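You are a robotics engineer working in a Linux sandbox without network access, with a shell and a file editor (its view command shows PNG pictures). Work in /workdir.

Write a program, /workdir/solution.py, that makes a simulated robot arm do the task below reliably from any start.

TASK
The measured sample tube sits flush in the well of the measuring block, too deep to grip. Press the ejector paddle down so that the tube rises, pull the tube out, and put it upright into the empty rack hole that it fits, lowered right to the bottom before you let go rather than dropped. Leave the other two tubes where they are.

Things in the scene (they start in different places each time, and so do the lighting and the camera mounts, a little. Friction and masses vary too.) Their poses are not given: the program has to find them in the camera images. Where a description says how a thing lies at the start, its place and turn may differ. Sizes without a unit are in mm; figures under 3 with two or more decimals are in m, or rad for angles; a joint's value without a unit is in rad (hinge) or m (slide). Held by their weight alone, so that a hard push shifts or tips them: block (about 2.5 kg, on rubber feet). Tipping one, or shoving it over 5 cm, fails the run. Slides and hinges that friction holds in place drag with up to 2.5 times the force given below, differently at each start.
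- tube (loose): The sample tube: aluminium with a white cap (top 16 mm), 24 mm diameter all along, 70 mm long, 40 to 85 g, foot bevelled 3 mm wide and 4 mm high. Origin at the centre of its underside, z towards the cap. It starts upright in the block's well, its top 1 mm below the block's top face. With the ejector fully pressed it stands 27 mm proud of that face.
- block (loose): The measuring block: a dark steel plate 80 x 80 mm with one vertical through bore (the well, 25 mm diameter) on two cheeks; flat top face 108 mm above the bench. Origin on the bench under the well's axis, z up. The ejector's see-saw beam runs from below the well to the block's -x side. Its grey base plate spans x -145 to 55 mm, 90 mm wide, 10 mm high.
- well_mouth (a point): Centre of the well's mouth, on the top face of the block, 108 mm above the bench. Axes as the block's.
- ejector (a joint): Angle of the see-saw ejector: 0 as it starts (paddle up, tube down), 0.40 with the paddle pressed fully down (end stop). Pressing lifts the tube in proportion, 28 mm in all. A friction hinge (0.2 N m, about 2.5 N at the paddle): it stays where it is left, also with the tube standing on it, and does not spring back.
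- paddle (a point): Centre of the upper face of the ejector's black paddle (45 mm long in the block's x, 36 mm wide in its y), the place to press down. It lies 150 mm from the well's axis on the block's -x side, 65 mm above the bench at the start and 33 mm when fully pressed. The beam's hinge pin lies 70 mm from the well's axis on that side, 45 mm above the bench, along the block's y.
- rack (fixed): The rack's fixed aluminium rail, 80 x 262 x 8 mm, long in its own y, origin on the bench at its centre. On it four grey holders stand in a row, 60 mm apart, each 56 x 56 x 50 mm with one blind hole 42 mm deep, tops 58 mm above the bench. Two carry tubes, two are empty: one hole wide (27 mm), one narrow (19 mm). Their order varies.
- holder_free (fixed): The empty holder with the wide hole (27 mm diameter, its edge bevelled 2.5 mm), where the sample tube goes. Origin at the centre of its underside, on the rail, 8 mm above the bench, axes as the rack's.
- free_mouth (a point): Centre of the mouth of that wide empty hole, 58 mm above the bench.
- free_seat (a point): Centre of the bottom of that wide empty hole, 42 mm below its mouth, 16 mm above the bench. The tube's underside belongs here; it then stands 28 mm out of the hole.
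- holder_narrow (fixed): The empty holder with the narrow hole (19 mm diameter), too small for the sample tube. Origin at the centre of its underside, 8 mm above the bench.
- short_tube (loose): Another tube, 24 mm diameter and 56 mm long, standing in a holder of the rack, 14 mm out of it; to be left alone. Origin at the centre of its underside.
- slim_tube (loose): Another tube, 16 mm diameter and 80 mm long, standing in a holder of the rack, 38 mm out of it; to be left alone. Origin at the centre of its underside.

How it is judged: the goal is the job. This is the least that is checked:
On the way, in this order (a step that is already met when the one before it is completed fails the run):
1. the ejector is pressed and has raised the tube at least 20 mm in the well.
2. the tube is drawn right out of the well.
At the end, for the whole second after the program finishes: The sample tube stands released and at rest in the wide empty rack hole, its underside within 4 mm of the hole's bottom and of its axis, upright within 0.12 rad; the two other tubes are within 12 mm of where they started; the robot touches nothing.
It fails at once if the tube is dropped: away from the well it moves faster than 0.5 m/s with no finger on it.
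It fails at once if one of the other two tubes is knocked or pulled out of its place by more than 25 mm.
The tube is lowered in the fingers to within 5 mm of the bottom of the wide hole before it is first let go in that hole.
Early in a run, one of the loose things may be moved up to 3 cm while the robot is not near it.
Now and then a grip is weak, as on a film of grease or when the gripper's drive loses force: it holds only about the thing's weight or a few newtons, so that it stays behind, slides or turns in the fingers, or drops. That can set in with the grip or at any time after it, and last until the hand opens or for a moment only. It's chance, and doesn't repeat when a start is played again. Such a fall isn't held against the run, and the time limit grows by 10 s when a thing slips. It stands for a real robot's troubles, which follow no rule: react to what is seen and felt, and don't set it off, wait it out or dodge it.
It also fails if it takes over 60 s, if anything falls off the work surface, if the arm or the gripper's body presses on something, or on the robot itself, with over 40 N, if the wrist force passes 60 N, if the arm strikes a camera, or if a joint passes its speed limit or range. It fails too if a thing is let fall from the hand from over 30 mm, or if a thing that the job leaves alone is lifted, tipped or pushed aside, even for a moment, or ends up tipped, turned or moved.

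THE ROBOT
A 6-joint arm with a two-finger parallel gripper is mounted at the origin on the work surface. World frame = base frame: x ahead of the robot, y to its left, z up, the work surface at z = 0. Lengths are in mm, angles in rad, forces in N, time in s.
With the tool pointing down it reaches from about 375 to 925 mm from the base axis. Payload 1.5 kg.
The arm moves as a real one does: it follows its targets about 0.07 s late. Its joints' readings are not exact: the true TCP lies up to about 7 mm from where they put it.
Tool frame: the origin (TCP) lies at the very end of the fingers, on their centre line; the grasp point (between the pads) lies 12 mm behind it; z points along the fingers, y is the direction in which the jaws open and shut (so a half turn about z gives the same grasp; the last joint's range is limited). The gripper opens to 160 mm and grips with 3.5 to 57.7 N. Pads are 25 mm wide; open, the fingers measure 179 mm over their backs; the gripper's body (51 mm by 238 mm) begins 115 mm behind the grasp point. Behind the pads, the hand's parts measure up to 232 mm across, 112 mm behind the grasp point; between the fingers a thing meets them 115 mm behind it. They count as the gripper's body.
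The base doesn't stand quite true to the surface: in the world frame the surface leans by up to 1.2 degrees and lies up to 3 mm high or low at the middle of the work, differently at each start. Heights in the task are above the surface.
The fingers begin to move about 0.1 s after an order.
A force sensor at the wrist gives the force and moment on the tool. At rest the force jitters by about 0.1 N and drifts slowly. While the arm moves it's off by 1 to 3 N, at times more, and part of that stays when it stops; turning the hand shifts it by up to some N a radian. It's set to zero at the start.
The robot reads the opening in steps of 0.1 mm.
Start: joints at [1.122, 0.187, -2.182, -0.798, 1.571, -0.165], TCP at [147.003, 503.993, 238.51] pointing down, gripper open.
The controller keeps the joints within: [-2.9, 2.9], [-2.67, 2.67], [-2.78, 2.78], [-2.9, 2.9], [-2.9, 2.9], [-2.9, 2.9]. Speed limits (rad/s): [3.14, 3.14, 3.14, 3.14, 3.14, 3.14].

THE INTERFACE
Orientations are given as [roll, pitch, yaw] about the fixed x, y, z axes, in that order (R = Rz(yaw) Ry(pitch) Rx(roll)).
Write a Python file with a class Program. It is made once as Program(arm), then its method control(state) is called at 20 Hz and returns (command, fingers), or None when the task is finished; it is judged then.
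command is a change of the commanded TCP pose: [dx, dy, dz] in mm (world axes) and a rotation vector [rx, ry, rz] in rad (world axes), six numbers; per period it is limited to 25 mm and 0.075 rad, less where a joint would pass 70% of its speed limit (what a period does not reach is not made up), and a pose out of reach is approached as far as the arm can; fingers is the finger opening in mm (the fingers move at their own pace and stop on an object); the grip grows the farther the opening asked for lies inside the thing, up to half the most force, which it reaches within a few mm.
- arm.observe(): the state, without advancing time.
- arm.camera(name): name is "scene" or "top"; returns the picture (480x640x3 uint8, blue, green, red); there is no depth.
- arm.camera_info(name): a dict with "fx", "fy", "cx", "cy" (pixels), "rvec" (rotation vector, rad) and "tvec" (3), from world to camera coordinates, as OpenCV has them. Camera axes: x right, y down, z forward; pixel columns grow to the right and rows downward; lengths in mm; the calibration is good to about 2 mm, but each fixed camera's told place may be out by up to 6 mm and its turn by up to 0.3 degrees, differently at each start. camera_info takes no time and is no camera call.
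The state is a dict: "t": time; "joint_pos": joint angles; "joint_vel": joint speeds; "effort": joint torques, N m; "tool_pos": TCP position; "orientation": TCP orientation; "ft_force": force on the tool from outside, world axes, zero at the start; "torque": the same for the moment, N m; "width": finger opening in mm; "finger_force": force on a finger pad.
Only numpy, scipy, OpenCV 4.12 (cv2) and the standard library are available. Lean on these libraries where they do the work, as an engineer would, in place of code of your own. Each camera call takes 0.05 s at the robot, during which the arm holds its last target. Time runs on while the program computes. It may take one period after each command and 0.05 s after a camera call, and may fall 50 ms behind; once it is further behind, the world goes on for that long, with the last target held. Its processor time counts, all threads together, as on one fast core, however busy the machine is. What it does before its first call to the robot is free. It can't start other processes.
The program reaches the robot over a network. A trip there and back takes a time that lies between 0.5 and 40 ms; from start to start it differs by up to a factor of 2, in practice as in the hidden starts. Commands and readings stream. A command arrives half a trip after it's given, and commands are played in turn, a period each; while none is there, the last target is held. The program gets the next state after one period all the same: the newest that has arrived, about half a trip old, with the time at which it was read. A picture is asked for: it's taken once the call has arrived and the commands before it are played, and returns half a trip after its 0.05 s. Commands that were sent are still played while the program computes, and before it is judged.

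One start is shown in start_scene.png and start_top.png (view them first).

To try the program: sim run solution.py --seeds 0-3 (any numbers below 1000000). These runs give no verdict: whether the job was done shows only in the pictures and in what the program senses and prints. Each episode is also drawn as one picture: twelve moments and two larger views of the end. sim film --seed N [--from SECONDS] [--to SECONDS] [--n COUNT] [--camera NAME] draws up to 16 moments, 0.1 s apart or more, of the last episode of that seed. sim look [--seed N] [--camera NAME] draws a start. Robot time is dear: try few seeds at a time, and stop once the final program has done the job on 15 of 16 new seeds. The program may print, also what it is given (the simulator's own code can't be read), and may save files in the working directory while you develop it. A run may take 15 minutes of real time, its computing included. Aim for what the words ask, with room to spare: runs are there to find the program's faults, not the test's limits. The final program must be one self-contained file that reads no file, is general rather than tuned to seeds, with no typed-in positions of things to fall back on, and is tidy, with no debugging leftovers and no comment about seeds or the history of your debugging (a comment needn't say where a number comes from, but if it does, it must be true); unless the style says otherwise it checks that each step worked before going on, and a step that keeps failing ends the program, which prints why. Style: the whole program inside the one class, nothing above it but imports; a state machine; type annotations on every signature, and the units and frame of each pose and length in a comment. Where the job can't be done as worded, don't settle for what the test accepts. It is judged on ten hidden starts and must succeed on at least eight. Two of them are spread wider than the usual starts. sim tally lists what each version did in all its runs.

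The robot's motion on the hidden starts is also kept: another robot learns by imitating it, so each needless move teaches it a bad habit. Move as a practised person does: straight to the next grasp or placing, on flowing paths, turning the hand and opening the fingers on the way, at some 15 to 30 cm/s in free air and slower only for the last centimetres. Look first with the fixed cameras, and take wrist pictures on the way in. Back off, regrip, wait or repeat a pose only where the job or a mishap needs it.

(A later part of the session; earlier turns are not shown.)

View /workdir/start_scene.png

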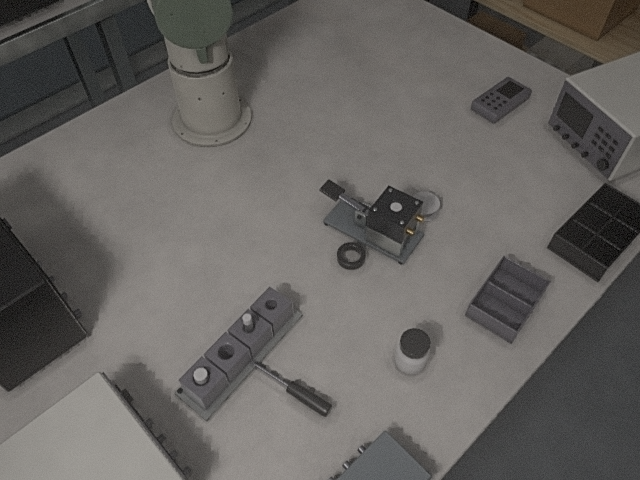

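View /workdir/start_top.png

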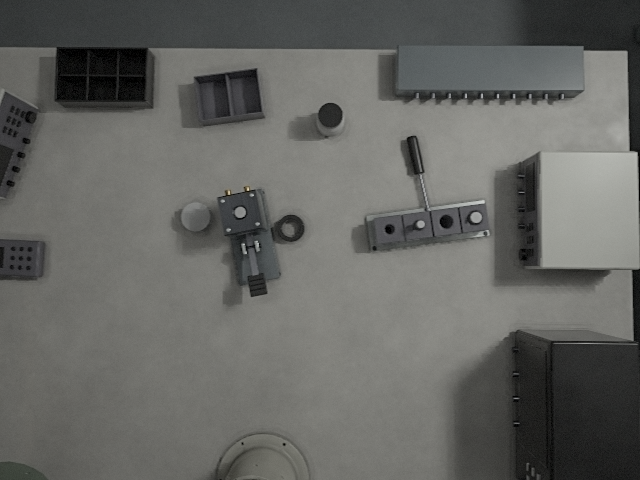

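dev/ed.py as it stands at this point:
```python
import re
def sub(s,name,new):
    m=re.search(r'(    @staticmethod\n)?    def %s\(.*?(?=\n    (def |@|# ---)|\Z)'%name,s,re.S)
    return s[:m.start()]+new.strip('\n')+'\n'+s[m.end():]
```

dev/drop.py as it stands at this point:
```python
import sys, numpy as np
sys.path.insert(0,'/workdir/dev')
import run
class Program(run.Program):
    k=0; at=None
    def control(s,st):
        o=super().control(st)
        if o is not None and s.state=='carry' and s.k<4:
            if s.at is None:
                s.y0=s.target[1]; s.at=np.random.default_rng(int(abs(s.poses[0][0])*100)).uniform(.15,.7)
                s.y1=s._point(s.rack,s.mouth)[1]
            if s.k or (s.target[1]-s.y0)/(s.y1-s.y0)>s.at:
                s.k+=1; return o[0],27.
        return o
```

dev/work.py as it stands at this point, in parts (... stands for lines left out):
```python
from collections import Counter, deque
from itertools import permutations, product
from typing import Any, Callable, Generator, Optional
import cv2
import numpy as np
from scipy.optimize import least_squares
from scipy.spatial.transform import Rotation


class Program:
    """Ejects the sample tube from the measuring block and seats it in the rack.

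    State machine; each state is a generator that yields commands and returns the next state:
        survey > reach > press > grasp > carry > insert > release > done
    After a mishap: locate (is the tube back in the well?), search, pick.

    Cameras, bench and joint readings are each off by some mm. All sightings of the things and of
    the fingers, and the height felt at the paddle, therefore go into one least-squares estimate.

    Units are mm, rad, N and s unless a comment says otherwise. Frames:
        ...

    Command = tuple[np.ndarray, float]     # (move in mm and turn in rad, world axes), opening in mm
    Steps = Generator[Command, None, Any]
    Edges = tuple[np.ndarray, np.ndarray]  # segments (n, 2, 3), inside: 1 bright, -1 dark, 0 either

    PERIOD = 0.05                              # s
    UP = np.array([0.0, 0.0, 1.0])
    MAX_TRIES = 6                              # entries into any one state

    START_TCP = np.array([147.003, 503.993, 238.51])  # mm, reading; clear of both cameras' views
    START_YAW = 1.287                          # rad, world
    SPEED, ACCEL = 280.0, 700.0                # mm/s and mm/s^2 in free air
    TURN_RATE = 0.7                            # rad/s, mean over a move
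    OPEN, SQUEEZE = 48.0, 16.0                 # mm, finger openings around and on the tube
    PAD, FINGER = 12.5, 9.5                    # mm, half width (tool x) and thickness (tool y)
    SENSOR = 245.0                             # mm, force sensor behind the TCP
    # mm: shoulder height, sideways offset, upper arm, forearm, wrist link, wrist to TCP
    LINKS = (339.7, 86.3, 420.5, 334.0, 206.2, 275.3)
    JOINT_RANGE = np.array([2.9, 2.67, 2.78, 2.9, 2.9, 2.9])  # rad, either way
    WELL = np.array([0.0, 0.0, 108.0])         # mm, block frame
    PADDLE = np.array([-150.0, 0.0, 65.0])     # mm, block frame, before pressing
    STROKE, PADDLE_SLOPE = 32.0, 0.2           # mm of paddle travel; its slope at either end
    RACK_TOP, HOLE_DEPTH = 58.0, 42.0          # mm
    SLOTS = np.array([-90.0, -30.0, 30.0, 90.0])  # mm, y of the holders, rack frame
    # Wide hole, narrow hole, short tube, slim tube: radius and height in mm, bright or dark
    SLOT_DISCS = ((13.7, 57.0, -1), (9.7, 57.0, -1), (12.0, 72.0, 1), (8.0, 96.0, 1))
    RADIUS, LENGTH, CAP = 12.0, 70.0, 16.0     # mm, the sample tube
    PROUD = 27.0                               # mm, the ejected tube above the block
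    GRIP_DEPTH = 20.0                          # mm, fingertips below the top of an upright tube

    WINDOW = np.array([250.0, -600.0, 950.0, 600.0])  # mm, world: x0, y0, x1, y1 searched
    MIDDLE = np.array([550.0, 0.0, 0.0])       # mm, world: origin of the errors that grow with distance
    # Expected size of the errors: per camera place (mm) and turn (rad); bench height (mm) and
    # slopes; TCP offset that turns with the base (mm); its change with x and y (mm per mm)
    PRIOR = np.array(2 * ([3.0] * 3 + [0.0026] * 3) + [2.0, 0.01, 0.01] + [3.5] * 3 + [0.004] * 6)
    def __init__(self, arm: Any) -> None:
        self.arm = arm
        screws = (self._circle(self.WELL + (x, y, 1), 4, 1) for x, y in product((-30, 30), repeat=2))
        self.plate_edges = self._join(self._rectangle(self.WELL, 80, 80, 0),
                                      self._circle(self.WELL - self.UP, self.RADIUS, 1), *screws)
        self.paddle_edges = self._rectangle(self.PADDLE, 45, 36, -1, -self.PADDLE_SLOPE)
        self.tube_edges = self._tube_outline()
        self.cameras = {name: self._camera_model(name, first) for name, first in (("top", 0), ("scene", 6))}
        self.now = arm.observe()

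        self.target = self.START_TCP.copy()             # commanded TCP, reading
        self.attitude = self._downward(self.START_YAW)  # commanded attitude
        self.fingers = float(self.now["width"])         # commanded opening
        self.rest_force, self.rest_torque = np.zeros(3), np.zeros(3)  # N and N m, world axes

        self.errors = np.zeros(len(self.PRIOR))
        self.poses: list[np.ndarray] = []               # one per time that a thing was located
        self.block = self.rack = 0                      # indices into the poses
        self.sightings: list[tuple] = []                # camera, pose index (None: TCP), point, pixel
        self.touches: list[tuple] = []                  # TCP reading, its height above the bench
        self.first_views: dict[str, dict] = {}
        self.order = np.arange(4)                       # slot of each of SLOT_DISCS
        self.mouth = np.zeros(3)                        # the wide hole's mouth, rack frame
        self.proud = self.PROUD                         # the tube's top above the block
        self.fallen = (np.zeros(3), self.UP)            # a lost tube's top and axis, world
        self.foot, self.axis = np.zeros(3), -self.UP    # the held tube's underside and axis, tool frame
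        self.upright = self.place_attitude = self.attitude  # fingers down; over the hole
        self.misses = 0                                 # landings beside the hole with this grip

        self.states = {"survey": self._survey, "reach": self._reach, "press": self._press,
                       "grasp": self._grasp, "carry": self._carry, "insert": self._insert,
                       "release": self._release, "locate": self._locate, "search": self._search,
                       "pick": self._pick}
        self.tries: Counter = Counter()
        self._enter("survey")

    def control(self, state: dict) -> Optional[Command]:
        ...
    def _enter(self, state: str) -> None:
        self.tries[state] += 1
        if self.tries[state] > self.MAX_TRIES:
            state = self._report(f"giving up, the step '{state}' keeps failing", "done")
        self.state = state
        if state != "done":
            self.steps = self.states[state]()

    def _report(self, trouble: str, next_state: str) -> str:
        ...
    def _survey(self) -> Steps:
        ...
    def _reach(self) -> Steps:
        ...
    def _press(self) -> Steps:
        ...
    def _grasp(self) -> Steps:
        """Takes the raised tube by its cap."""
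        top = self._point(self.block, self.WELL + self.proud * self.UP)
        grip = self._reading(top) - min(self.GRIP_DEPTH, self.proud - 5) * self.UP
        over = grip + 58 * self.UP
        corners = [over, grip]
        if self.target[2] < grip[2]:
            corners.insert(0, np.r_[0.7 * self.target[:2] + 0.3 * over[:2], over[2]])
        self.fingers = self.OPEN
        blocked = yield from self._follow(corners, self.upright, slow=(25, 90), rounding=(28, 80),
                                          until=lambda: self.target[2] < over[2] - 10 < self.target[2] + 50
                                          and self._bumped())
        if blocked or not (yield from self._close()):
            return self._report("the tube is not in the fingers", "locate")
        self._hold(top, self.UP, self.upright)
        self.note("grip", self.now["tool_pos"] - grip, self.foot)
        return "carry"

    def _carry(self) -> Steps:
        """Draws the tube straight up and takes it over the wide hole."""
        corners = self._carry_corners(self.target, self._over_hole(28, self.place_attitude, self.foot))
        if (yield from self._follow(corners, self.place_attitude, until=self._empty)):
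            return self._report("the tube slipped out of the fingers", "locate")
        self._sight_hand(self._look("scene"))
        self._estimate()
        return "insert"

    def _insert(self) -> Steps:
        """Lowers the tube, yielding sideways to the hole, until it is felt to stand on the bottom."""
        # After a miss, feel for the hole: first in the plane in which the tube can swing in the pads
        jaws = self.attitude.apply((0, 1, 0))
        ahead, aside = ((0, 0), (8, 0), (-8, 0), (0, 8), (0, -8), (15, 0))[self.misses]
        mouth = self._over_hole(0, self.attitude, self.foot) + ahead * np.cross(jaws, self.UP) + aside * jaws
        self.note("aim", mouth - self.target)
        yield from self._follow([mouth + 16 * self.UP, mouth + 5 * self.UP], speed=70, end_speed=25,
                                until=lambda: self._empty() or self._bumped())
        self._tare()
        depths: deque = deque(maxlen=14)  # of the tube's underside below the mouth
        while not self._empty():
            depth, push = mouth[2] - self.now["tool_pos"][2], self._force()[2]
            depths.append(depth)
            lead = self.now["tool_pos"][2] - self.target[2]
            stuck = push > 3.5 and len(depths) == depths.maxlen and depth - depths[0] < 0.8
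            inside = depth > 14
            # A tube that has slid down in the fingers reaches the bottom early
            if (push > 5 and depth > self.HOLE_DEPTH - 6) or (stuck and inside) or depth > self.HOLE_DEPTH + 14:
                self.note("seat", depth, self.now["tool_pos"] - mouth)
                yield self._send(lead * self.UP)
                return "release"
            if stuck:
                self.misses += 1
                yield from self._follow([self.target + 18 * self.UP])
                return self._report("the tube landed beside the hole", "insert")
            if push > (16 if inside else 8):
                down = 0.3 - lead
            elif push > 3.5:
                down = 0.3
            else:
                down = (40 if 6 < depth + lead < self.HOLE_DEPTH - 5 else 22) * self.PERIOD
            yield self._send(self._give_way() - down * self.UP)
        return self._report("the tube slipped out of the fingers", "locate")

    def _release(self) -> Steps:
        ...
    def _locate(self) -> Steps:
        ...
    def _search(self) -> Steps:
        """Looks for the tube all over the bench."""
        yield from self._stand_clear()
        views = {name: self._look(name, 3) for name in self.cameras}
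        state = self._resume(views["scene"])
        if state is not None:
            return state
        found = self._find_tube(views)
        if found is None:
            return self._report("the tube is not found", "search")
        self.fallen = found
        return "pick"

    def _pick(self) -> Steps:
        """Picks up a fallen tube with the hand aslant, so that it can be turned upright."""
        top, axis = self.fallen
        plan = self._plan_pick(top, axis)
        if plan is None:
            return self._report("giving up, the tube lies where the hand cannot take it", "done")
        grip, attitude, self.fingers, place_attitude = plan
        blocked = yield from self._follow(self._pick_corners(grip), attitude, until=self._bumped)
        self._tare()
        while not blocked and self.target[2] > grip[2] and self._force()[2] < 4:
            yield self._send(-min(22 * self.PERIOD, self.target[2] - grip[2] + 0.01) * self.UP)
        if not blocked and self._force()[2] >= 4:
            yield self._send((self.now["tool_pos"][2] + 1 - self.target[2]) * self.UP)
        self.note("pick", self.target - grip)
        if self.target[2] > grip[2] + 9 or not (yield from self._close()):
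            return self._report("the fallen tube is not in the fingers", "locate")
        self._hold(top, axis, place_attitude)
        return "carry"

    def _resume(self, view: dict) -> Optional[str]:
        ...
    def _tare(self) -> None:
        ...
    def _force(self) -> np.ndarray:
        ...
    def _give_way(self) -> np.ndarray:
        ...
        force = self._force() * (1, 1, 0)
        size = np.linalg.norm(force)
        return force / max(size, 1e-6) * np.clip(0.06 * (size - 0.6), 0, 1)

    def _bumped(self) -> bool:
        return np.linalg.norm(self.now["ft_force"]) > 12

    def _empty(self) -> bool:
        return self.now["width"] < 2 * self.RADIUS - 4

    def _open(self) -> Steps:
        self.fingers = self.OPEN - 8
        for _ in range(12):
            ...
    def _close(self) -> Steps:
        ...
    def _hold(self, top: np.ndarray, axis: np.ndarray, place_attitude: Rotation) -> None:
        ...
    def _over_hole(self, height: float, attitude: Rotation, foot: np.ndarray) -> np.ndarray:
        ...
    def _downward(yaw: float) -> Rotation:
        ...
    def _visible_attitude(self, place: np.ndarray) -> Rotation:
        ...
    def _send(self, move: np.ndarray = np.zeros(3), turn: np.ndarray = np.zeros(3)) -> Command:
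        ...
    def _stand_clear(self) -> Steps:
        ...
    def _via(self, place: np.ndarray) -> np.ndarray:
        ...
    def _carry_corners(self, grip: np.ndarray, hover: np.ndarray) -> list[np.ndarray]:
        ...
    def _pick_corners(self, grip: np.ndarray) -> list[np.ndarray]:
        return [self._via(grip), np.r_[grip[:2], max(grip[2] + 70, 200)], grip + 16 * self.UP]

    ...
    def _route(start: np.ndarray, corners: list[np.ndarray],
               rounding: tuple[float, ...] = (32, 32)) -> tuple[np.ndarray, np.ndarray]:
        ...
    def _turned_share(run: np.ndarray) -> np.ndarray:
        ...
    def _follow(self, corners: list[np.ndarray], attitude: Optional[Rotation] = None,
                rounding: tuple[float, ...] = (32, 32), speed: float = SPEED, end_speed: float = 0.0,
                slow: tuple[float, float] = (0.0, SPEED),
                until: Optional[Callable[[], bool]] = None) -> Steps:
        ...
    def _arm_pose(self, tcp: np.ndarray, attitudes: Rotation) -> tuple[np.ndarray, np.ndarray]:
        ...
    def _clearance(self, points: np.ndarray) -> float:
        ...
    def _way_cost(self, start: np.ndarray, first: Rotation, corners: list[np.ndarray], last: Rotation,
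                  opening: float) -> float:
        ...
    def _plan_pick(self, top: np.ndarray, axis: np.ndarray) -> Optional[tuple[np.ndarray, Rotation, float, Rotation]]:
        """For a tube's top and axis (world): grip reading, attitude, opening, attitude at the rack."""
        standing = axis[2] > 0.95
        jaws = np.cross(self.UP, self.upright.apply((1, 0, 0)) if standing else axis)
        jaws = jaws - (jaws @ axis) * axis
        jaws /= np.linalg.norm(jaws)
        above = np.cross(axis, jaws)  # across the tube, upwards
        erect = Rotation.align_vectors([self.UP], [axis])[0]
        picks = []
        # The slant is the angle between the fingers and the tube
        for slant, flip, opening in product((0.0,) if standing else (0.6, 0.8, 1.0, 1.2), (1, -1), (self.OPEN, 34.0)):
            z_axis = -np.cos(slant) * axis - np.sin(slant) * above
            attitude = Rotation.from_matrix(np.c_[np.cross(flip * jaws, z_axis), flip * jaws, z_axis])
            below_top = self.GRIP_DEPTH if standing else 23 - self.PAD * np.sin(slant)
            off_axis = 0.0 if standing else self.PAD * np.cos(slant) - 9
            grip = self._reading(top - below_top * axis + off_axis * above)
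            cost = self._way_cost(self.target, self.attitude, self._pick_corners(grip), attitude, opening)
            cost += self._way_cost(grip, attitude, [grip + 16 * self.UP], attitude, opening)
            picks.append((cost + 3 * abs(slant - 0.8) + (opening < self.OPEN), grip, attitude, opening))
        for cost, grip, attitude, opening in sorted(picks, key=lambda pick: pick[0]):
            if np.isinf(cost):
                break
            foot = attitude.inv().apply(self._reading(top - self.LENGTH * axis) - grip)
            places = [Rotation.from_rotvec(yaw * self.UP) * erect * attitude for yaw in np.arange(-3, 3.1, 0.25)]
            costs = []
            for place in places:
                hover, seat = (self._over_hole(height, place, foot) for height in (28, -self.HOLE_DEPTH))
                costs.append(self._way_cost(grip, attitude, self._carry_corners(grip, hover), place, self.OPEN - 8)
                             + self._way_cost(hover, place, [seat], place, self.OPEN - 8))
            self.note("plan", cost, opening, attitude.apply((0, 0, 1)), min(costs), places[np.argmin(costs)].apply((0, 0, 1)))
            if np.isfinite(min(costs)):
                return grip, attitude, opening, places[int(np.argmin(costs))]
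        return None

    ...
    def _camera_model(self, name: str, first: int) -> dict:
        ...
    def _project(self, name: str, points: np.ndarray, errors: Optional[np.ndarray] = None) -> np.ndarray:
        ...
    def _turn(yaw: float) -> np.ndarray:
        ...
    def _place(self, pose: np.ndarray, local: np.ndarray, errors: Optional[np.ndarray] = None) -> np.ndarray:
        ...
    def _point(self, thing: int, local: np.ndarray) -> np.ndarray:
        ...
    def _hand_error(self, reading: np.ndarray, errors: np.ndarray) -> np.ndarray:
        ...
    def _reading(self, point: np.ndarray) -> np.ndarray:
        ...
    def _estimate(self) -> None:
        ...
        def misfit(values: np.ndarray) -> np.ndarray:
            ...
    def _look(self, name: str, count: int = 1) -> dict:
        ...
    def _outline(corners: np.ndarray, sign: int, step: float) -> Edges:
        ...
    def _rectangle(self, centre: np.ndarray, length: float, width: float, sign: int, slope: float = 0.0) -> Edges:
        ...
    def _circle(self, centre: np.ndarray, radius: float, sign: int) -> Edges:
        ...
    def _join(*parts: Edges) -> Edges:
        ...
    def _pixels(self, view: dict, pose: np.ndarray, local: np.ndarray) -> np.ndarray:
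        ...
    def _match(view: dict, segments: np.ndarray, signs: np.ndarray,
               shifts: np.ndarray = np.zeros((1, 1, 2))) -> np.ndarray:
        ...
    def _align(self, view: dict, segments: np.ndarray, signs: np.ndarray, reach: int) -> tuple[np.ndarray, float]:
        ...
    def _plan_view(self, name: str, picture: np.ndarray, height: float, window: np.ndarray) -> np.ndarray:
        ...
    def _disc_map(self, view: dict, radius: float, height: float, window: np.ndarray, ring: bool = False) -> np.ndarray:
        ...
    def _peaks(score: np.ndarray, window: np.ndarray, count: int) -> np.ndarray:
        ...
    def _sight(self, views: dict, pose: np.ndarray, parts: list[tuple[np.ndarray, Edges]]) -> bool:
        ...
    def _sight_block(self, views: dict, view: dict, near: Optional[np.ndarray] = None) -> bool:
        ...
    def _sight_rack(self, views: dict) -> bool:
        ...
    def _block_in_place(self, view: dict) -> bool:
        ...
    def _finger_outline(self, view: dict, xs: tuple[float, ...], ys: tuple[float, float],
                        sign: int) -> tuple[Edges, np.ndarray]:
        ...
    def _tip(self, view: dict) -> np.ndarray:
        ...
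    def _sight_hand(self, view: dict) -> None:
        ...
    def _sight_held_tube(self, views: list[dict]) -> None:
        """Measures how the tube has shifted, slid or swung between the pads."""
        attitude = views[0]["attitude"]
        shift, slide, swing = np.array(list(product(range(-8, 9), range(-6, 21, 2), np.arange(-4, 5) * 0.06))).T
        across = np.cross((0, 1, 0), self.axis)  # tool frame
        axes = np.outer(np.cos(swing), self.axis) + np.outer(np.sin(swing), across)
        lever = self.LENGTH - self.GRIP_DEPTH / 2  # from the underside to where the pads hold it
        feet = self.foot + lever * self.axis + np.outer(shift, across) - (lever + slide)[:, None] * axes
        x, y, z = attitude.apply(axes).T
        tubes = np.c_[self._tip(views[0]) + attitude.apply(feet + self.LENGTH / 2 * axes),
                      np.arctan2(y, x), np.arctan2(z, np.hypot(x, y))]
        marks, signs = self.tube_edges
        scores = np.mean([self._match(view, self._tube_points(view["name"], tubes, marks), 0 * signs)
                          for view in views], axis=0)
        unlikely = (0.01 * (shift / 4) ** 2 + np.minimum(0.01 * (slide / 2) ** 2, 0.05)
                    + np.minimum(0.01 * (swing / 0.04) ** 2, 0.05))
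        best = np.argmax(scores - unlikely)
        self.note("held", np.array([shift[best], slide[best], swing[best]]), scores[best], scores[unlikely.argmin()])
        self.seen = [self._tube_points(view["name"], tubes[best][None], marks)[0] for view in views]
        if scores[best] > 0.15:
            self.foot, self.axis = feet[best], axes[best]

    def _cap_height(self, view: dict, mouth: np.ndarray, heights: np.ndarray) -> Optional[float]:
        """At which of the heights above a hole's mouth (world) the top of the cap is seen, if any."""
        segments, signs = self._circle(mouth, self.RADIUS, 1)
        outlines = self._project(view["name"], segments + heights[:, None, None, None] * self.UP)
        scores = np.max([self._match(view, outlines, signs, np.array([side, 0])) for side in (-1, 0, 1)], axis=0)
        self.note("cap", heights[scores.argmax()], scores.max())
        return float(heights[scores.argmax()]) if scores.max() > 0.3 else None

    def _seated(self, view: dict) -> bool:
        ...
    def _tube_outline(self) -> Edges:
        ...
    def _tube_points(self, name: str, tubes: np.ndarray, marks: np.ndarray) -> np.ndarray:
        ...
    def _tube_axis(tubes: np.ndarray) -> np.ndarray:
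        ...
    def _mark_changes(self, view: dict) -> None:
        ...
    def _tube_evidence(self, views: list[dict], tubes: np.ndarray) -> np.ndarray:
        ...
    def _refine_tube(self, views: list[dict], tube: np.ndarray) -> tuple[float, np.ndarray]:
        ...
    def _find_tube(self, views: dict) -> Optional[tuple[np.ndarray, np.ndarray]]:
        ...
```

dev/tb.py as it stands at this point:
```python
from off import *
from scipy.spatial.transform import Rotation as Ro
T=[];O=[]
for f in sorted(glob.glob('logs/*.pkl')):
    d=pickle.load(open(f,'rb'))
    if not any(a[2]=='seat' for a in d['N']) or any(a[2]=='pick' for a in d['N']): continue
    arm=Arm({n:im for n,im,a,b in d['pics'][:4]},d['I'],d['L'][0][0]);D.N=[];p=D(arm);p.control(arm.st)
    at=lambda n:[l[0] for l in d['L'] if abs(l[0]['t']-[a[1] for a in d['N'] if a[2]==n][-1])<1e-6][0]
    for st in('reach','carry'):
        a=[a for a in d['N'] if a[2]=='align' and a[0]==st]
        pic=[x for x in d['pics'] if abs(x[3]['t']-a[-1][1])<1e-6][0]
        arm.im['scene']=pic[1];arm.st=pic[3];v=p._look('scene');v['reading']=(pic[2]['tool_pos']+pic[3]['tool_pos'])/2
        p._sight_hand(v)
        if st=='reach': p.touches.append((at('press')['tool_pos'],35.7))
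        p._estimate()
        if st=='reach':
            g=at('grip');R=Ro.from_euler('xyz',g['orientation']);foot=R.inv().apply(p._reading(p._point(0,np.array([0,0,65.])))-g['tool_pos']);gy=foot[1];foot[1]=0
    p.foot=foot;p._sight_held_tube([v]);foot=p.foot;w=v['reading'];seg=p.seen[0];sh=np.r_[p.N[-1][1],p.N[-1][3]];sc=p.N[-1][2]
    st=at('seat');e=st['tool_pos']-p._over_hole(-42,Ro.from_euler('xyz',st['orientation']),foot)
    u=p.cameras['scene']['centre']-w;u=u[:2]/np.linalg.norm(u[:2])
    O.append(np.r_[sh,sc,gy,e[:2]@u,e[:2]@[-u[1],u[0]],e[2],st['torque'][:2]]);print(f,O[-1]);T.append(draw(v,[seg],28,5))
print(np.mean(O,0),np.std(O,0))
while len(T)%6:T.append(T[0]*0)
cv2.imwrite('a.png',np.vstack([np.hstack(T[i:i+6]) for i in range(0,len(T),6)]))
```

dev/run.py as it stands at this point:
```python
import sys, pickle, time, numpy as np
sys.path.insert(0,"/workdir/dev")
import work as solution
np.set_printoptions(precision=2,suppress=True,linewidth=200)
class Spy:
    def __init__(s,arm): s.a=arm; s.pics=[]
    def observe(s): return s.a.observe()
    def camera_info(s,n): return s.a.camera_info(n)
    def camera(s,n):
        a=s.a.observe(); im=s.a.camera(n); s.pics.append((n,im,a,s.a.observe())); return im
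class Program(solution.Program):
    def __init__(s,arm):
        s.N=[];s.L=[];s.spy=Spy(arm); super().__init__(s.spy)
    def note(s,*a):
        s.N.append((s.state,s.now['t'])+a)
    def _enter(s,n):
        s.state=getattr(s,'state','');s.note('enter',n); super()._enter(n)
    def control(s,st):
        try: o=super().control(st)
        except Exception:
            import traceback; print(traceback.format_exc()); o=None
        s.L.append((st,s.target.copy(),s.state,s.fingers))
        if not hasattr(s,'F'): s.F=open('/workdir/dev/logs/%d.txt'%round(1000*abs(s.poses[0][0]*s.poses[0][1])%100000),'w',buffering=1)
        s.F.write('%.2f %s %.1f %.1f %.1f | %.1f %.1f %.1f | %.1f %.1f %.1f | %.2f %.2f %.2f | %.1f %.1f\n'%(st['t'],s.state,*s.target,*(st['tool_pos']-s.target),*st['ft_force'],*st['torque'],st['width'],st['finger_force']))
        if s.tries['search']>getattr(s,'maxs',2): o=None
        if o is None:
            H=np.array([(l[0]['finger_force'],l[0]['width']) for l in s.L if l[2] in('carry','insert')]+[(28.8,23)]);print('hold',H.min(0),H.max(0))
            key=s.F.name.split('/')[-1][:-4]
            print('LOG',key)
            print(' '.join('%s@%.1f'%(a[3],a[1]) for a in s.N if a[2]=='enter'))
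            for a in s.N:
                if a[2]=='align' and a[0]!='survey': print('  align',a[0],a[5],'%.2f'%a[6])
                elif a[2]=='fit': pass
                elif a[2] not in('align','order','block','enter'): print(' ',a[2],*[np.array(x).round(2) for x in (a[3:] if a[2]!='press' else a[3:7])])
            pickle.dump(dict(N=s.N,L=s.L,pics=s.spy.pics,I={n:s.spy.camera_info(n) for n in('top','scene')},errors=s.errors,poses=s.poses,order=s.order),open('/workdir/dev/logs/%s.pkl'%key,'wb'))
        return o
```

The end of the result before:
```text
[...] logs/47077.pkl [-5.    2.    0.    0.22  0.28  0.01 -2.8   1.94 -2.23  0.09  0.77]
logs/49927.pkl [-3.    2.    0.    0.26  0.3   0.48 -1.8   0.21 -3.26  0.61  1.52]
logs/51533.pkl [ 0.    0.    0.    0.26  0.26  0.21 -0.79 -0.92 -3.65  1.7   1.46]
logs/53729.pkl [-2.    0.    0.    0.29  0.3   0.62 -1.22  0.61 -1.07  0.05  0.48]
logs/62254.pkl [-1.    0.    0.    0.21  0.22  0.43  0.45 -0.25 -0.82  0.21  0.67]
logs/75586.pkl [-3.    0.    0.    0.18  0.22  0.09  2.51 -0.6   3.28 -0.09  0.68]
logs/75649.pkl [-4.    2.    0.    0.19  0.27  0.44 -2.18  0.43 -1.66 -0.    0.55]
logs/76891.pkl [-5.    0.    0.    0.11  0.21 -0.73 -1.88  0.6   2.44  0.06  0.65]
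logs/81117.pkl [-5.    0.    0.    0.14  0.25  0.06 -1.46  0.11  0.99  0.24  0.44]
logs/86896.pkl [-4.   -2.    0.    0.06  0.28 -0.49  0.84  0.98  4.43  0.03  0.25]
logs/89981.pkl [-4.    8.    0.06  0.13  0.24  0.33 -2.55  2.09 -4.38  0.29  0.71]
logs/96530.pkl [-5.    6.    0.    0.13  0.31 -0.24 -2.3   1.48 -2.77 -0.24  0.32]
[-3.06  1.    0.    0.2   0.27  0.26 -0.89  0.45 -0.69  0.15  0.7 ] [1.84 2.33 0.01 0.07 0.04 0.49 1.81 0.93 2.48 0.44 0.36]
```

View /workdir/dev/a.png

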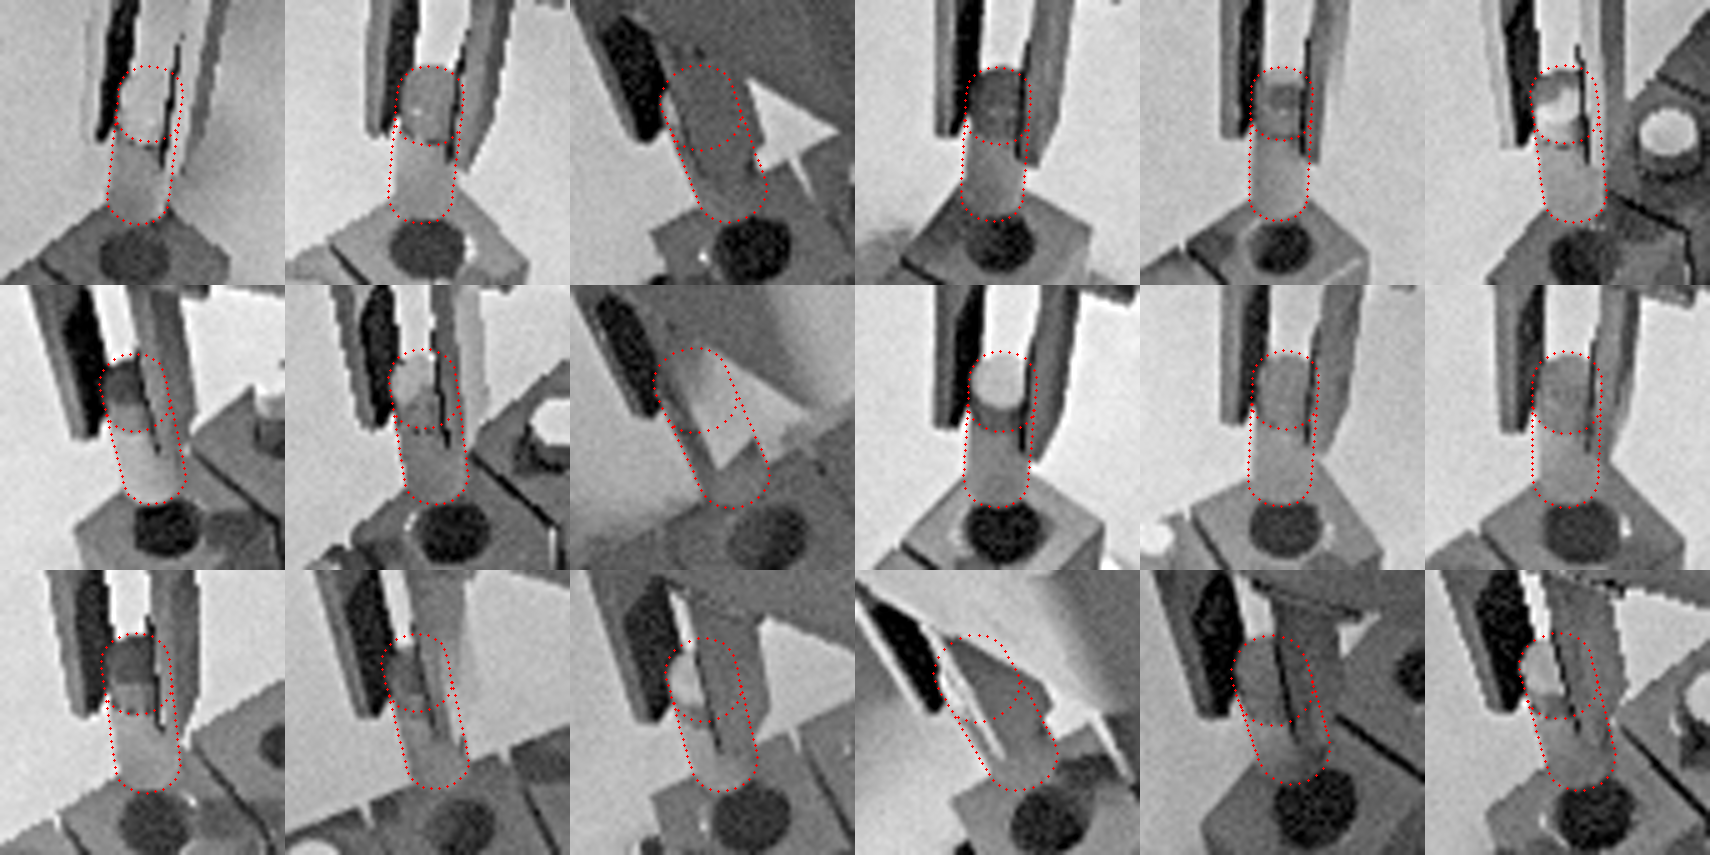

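```bash
cd /workdir/dev; python3 - <<'E'
s=open('work.py').read()
i=s.index("        unlikely = (0.01");j=s.index("    def _cap_height")
s=s[:i]+'''        spread = 1 if self.axis[2] < -0.95 else 2  # a tube picked up aslant is less well known
        unlikely = ((shift / 3 / spread) ** 2 + np.minimum((slide / 1.5 / spread) ** 2, 12)
                    + np.minimum((swing / 0.05) ** 2, 12)) / 2
        weights = softmax(scores / 0.015 - unlikely)
        self.note("held", weights @ np.c_[shift, slide, swing], scores.max(), scores[unlikely.argmin()])
        self.seen = [self._tube_points(view["name"], tubes[weights.argmax()][None], marks)[0] for view in views]
        self.foot, self.axis = weights @ feet, weights @ axes / np.linalg.norm(weights @ axes)

'''+s[j:]
s=s.replace("from scipy.spatial","from scipy.special import softmax\nfrom scipy.spatial").replace("range(-8, 9), range(-6, 21, 2), np.arange(-4, 5) * 0.06","np.arange(-9, 10, 1.5), range(-6, 21, 2), np.arange(-6, 7) * 0.04")
open('work.py','w').write(s)
E
python3 tb.py
```

```text
logs/13443.pkl [-3.26 -0.35  0.01  0.26  0.32  1.13 -2.92  0.36 -0.77 -0.04  0.88]
logs/35034.pkl [-0.52  0.62  0.03  0.27  0.29  0.76  0.13  0.22 -1.32 -0.04  0.65]
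logs/38497.pkl [-3.92  0.18  0.01  0.07  0.29  0.64 -0.45  1.34  1.17  0.03  0.34]
logs/38751.pkl [-0.66  0.11  0.01  0.27  0.28 -0.32  0.92 -0.09  1.91 -0.5   0.69]
logs/42066.pkl [-1.82  0.27  0.    0.25  0.27  1.03 -1.44 -0.65 -2.2   0.18  1.27]
logs/45613.pkl [-2.76  0.59  0.01  0.29  0.35  0.21 -2.62  1.07 -3.66  0.14  0.34]
logs/47077.pkl [-2.36  0.7   0.02  0.22  0.28  0.01 -1.58  1.28 -0.88  0.09  0.77]
logs/49927.pkl [-1.33  0.89  0.02  0.26  0.32  0.48 -1.59  0.11 -2.09  0.61  1.52]
logs/51533.pkl [-0.14 -0.28  0.    0.26  0.26  0.21 -0.87 -0.77 -3.35  1.7   1.46]
logs/53729.pkl [-0.85  0.06  0.02  0.29  0.31  0.62 -1.18  0.6  -1.09  0.05  0.48]
logs/62254.pkl [-1.13  0.96  0.03  0.21  0.28  0.43 -1.44  0.32 -1.72  0.21  0.67]
logs/75586.pkl [-2.29  0.47  0.04  0.18  0.29  0.09  1.   -0.14  2.89 -0.09  0.68]
logs/75649.pkl [-2.52  1.26  0.04  0.19  0.29  0.44 -2.96  0.77 -0.84 -0.    0.55]
logs/76891.pkl [-3.58  1.55  0.03  0.11  0.27 -0.73 -2.39  0.95  0.97  0.06  0.65]
logs/81117.pkl [-4.05  1.16  0.03  0.14  0.28  0.06 -2.12  0.65 -0.11  0.24  0.44]
logs/86896.pkl [-3.79 -0.38  0.01  0.06  0.28 -0.49  0.57  1.51  2.84  0.03  0.25]
logs/89981.pkl [-3.37  1.44  0.01  0.13  0.23  0.33  0.82 -0.02  2.13  0.29  0.71]
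logs/96530.pkl [-3.66  1.99  0.02  0.13  0.31 -0.24 -2.29  1.47  1.28 -0.24  0.32]
[-2.33  0.62  0.02  0.2   0.29  0.26 -1.13  0.5  -0.27  0.15  0.7 ] [1.27 0.67 0.01 0.07 0.03 0.49 1.31 0.67 1.96 0.44 0.36]
```

```bash
cd /workdir/dev; python3 - <<'E'
from ed import sub
s=open('work.py').read()
s=s.replace("GRIP_DEPTH = 20.0","GRIP_DEPTH = 19.0")
s=s.replace("    MAX_TRIES = 6                              # entries into any one state\n","    TRIES, MORE_TRIES = 4, {\"aim\": 9, \"insert\": 9}  # entries allowed into a state\n")
s=s.replace("> self.MAX_TRIES","> self.MORE_TRIES.get(state, self.TRIES)")
s=s.replace('"carry": self._carry, "insert": self._insert,','"carry": self._carry, "aim": self._aim, "insert": self._insert,').replace("carry > insert","carry > aim > insert")
s=s.replace("    TURN_RATE =","    CREEP = 8.0                                # mm/s where the bare fingertips may meet something rigid\n    TURN_RATE =")
s=s.replace('''        self._sight_hand(self._look("scene"))
        self._estimate()
        return "insert"
''','''        return "aim"

    def _aim(self) -> Steps:
        """Looks at the hand and the tube over the hole, and brings the tube down to the mouth."""
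        views = [self._look("scene")] + ([self._look("top")] if self._aslant() else [])
        self._sight_hand(views[0])
        self._estimate()
        self._sight_held_tube(views)
        attitude, axis = self.attitude, self.attitude.apply(self.axis)
        if axis[2] < np.cos(0.08):
            attitude = Rotation.align_vectors([self.UP], [axis])[0] * attitude
        # After a miss, feel for the hole on a ring around the spot
        bearing = (0, 0, 3, 1, 4, 2, 5)[self.misses % 7] * np.pi / 3
        aside = self._turn(bearing) @ np.cross(attitude.apply((0, 1, 0)), self.UP) * (9 if self.misses else 0)
        self.entry = self._over_hole(0, attitude, self.foot) + aside
        self.note("aim", self.entry - self.target)
        yield from self._follow([self.entry + 16 * self.UP, self.entry + 5 * self.UP], attitude, speed=70,
                                end_speed=25, until=lambda: self._empty() or self._bumped())
        return "insert"
''')
s=sub(s,'_insert','''
    def _insert(self) -> Steps:
        """Lowers the tube, yielding sideways to the hole, until it is felt to stand on the bottom."""
        self._tare()
        depths: deque = deque(maxlen=16)  # of the tube's underside below the mouth
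        while not self._empty():
            depth, push = self.entry[2] - self.now["tool_pos"][2], self._force()[2]
            lead = self.now["tool_pos"][2] - self.target[2]
            depths.append(depth)
            stuck = push > 3.5 and len(depths) == depths.maxlen and depth - depths[0] < 0.8
            inside = depth > 14
            # A tube that has slid down in the pads bottoms early; a weak grip lets the fingers
            # slide on down the standing tube to the holder
            if (push > 4.5 and depth > self.HOLE_DEPTH - 5) or (stuck and inside) or depth > self.HOLE_DEPTH + 16:
                self.note("seat", depth, self.now["tool_pos"] - self.entry)
                yield self._send((lead + 0.3) * self.UP)
                return "release"
            if stuck:
                self.misses += 1
                yield from self._follow([self.target + 28 * self.UP])
                return self._report("the tube landed beside the hole", "aim")
            if push > (16 if inside else 8):
                down = 0.3 - lead
            elif push > 3.5 or depth + lead > self.HOLE_DEPTH + 3:
                down = self.CREEP * self.PERIOD
            else:
                down = (40 if 6 < depth + lead < self.HOLE_DEPTH - 5 else 22) * self.PERIOD
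            yield self._send(self._give_way() - down * self.UP)
        return self._report("the tube slipped out of the fingers", "locate")
''')
s=s.replace("        self.misses = 0  ","        self.entry = np.zeros(3)                        # reading with the tube at the hole's mouth\n        self.misses = 0  ")
s=s.replace('''    def _empty(self)''','''    def _aslant(self) -> bool:
        return self.axis[2] > -0.95

    def _empty(self)''').replace("spread = 1 if self.axis[2] < -0.95 else 2 ","spread = 2 if self._aslant() else 1 ")
s=s.replace('''        views = {name: self._look(name, 3) for name in self.cameras}
''','''        for _ in range(16):  # a fallen tube may roll on for seconds
            before = self._look("top")["grey"]
            for _ in range(7):
                yield self._send()
            if np.abs(cv2.GaussianBlur(self._look("top")["grey"] - before, (0, 0), 1.5)).max() < 6:
                break
        views = {name: self._look(name, 3) for name in self.cameras}
''')
s=s.replace("yield self._send(-min(22 * self.PERIOD, self.target[2] - grip[2] + 0.01) * self.UP)","yield self._send(-self.CREEP * self.PERIOD * self.UP)").replace("grip + 16 * self.UP","grip + 12 * self.UP").replace("self.now[\"tool_pos\"][2] + 1 - self.target[2]) * self.UP)\n        self.note(\"pick\", self.target - grip)","self.now[\"tool_pos\"][2] + 1 - self.target[2]) * self.UP)\n        self.note(\"pick\", self.target - grip, blocked)")
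s=s.replace("if self.target[2] > grip[2] + 9 or","if blocked or self.target[2] > grip[2] + 8 or")
s=s.replace("blocked = yield from self._follow(self._pick_corners(grip), attitude, until=self._bumped)","blocked = yield from self._follow(self._pick_corners(grip), attitude, slow=(15, 25), until=self._bumped)")
s=s.replace("self._hold(top, self.UP, self.upright)","self._hold(top, self._point(self.block, self.UP) - self._point(self.block, np.zeros(3)), self.upright)")
open('work.py','w').write(s)
E
sed -i "s/getattr(s,'maxs',2)/1/" run.py; cd ..; sim run dev/drop.py --seeds 11,14,23,24 | grep -v -e drawn -e printed -e align -e ' cap ' -e 'press ' | sed 's/(forces.*limit)//'
```

```text
seed 11: stopped at 28.67 s: the program stopped with an error, or used up its computing time (28.67 s, 1.91 s of it while the program computed)
  peaks : {'wrist_N': 23.06, 'joint_speed': 0.7}
    Traceback (most recent call last):
      File "/workdir/dev/drop.py", line 7, in control
        o=super().control(st)
      File "/workdir/dev/run.py", line 34, in control
    numpy._core._exceptions._UFuncOutputCastingError: Cannot cast ufunc 'multiply' output from dtype('float64') to dtype('bool') with casting rule 'same_kind'
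    8.9 s: the tube slipped out of the fingers
    hold [ 0.  16.3] [28.86 26.99]
    LOG 1160
    survey@0.0 reach@0.2 press@3.0 grasp@4.7 carry@6.9 locate@8.9 search@9.5 pick@14.8 carry@22.5 aim@25.4 insert@26.1 release@27.6 done@28.7
      grip [0.3  0.5  0.27] [-1.11 -0.   51.27]
      tube 0.45 [529.91 -15.88  11.42   3.53   0.  ]
      tube 0.33 [527.91 -17.38  10.92   6.91   0.  ]
      tube 0.21 [522.91 -14.38  33.92  -0.36   1.56]
      tube 0.21 [522.41 -14.88  33.92   3.5    1.58]
      tube 0.14 [643.91 241.12  32.57  -0.12   1.58]
      tube 0.14 [643.91 241.12  32.57   3.02   1.56]
      plan 2.82 48.0 [ 0.34  0.14 -0.93] 3.49 [-0.59 -0.72 -0.36]
seed 14: stopped at 26.03 s: the program stopped with an error, or used up its computing time (26.03 s, 1.88 s of it while the program computed)
  peaks : {'wrist_N': 19.02, 'joint_speed': 0.48}
    Traceback (most recent call last):
      File "/workdir/dev/drop.py", line 7, in control
        o=super().control(st)
      File "/workdir/dev/run.py", line 34, in control
    numpy._core._exceptions._UFuncOutputCastingError: Cannot cast ufunc 'multiply' output from dtype('float64') to dtype('bool') with casting rule 'same_kind'
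    8.8 s: the tube slipped out of the fingers
    24.5 s: the fallen tube is not in the fingers
    hold [ 0.  16.3] [28.85 26.99]
    LOG 71110
    survey@0.0 reach@0.2 press@2.6 grasp@4.3 carry@6.5 locate@8.8 search@9.4 pick@16.9 locate@24.5 search@26.0
      grip [0.08 0.04 0.05] [-0.52  0.   51.04]
      tube 0.51 [339.93 -30.44  10.98   1.33   0.  ]
      tube 0.48 [336.93 -41.44  10.98   4.45   0.  ]
      tube 0.3 [338.43 -49.94  34.98   0.22   1.48]
      tube 0.31 [341.93 -53.44  34.48   3.46   1.6 ]
      tube 0.09 [634.93 297.06  33.92  -0.12   1.56]
      tube 0.09 [635.43 297.06  33.92   3.12   1.56]
      plan 1.44 48.0 [-0.17 -0.68 -0.72] 3.07 [ 0.17  0.7  -0.7 ]
seed 23: stopped at 27.92 s: the arm or the gripper's body pressed on something with over 40 N (arm wrist2 on scope_c0) (27.92 s, 1.88 s of it while the program computed)
  peaks : {'wrist_N': 14.81, 'joint_speed': 0.46}
    9.1 s: the tube slipped out of the fingers
seed 24: stopped at 20.97 s: the program stopped with an error, or used up its computing time (20.97 s, 1.79 s of it while the program computed)
  peaks : {'wrist_N': 26.7, 'joint_speed': 0.42}
    Traceback (most recent call last):
      File "/workdir/dev/drop.py", line 7, in control
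        o=super().control(st)
      File "/workdir/dev/run.py", line 34, in control
    numpy._core._exceptions._UFuncOutputCastingError: Cannot cast ufunc 'multiply' output from dtype('float64') to dtype('bool') with casting rule 'same_kind'
    9.0 s: the tube slipped out of the fingers
    19.8 s: the fallen tube is not in the fingers
    hold [ 0.  16.3] [28.91 26.85]
    LOG 78589
    survey@0.0 reach@0.2 press@3.2 grasp@4.9 carry@7.1 locate@9.0 search@9.8 pick@14.1 locate@19.8 search@21.0
      grip [ 0.05  0.06 -0.04] [ 0.37  0.   50.96]
      tube 0.69 [776.91  -5.12  14.27   5.38   0.  ]
      tube 0.43 [780.91  -6.12  14.27   8.4    0.  ]
      tube 0.3 [758.41  10.88  37.27   0.     1.58]
      tube 0.3 [758.41  11.38  37.27   3.     1.56]
      tube 0.26 [764.91 -13.62  14.18   4.72   0.  ]
      tube 0.09 [768.41 -23.62  14.18   7.98   0.  ]
      plan 2.57 48.0 [-0.33  0.42 -0.84] 1.59 [-0.07 -0.84 -0.54]
4 run
```

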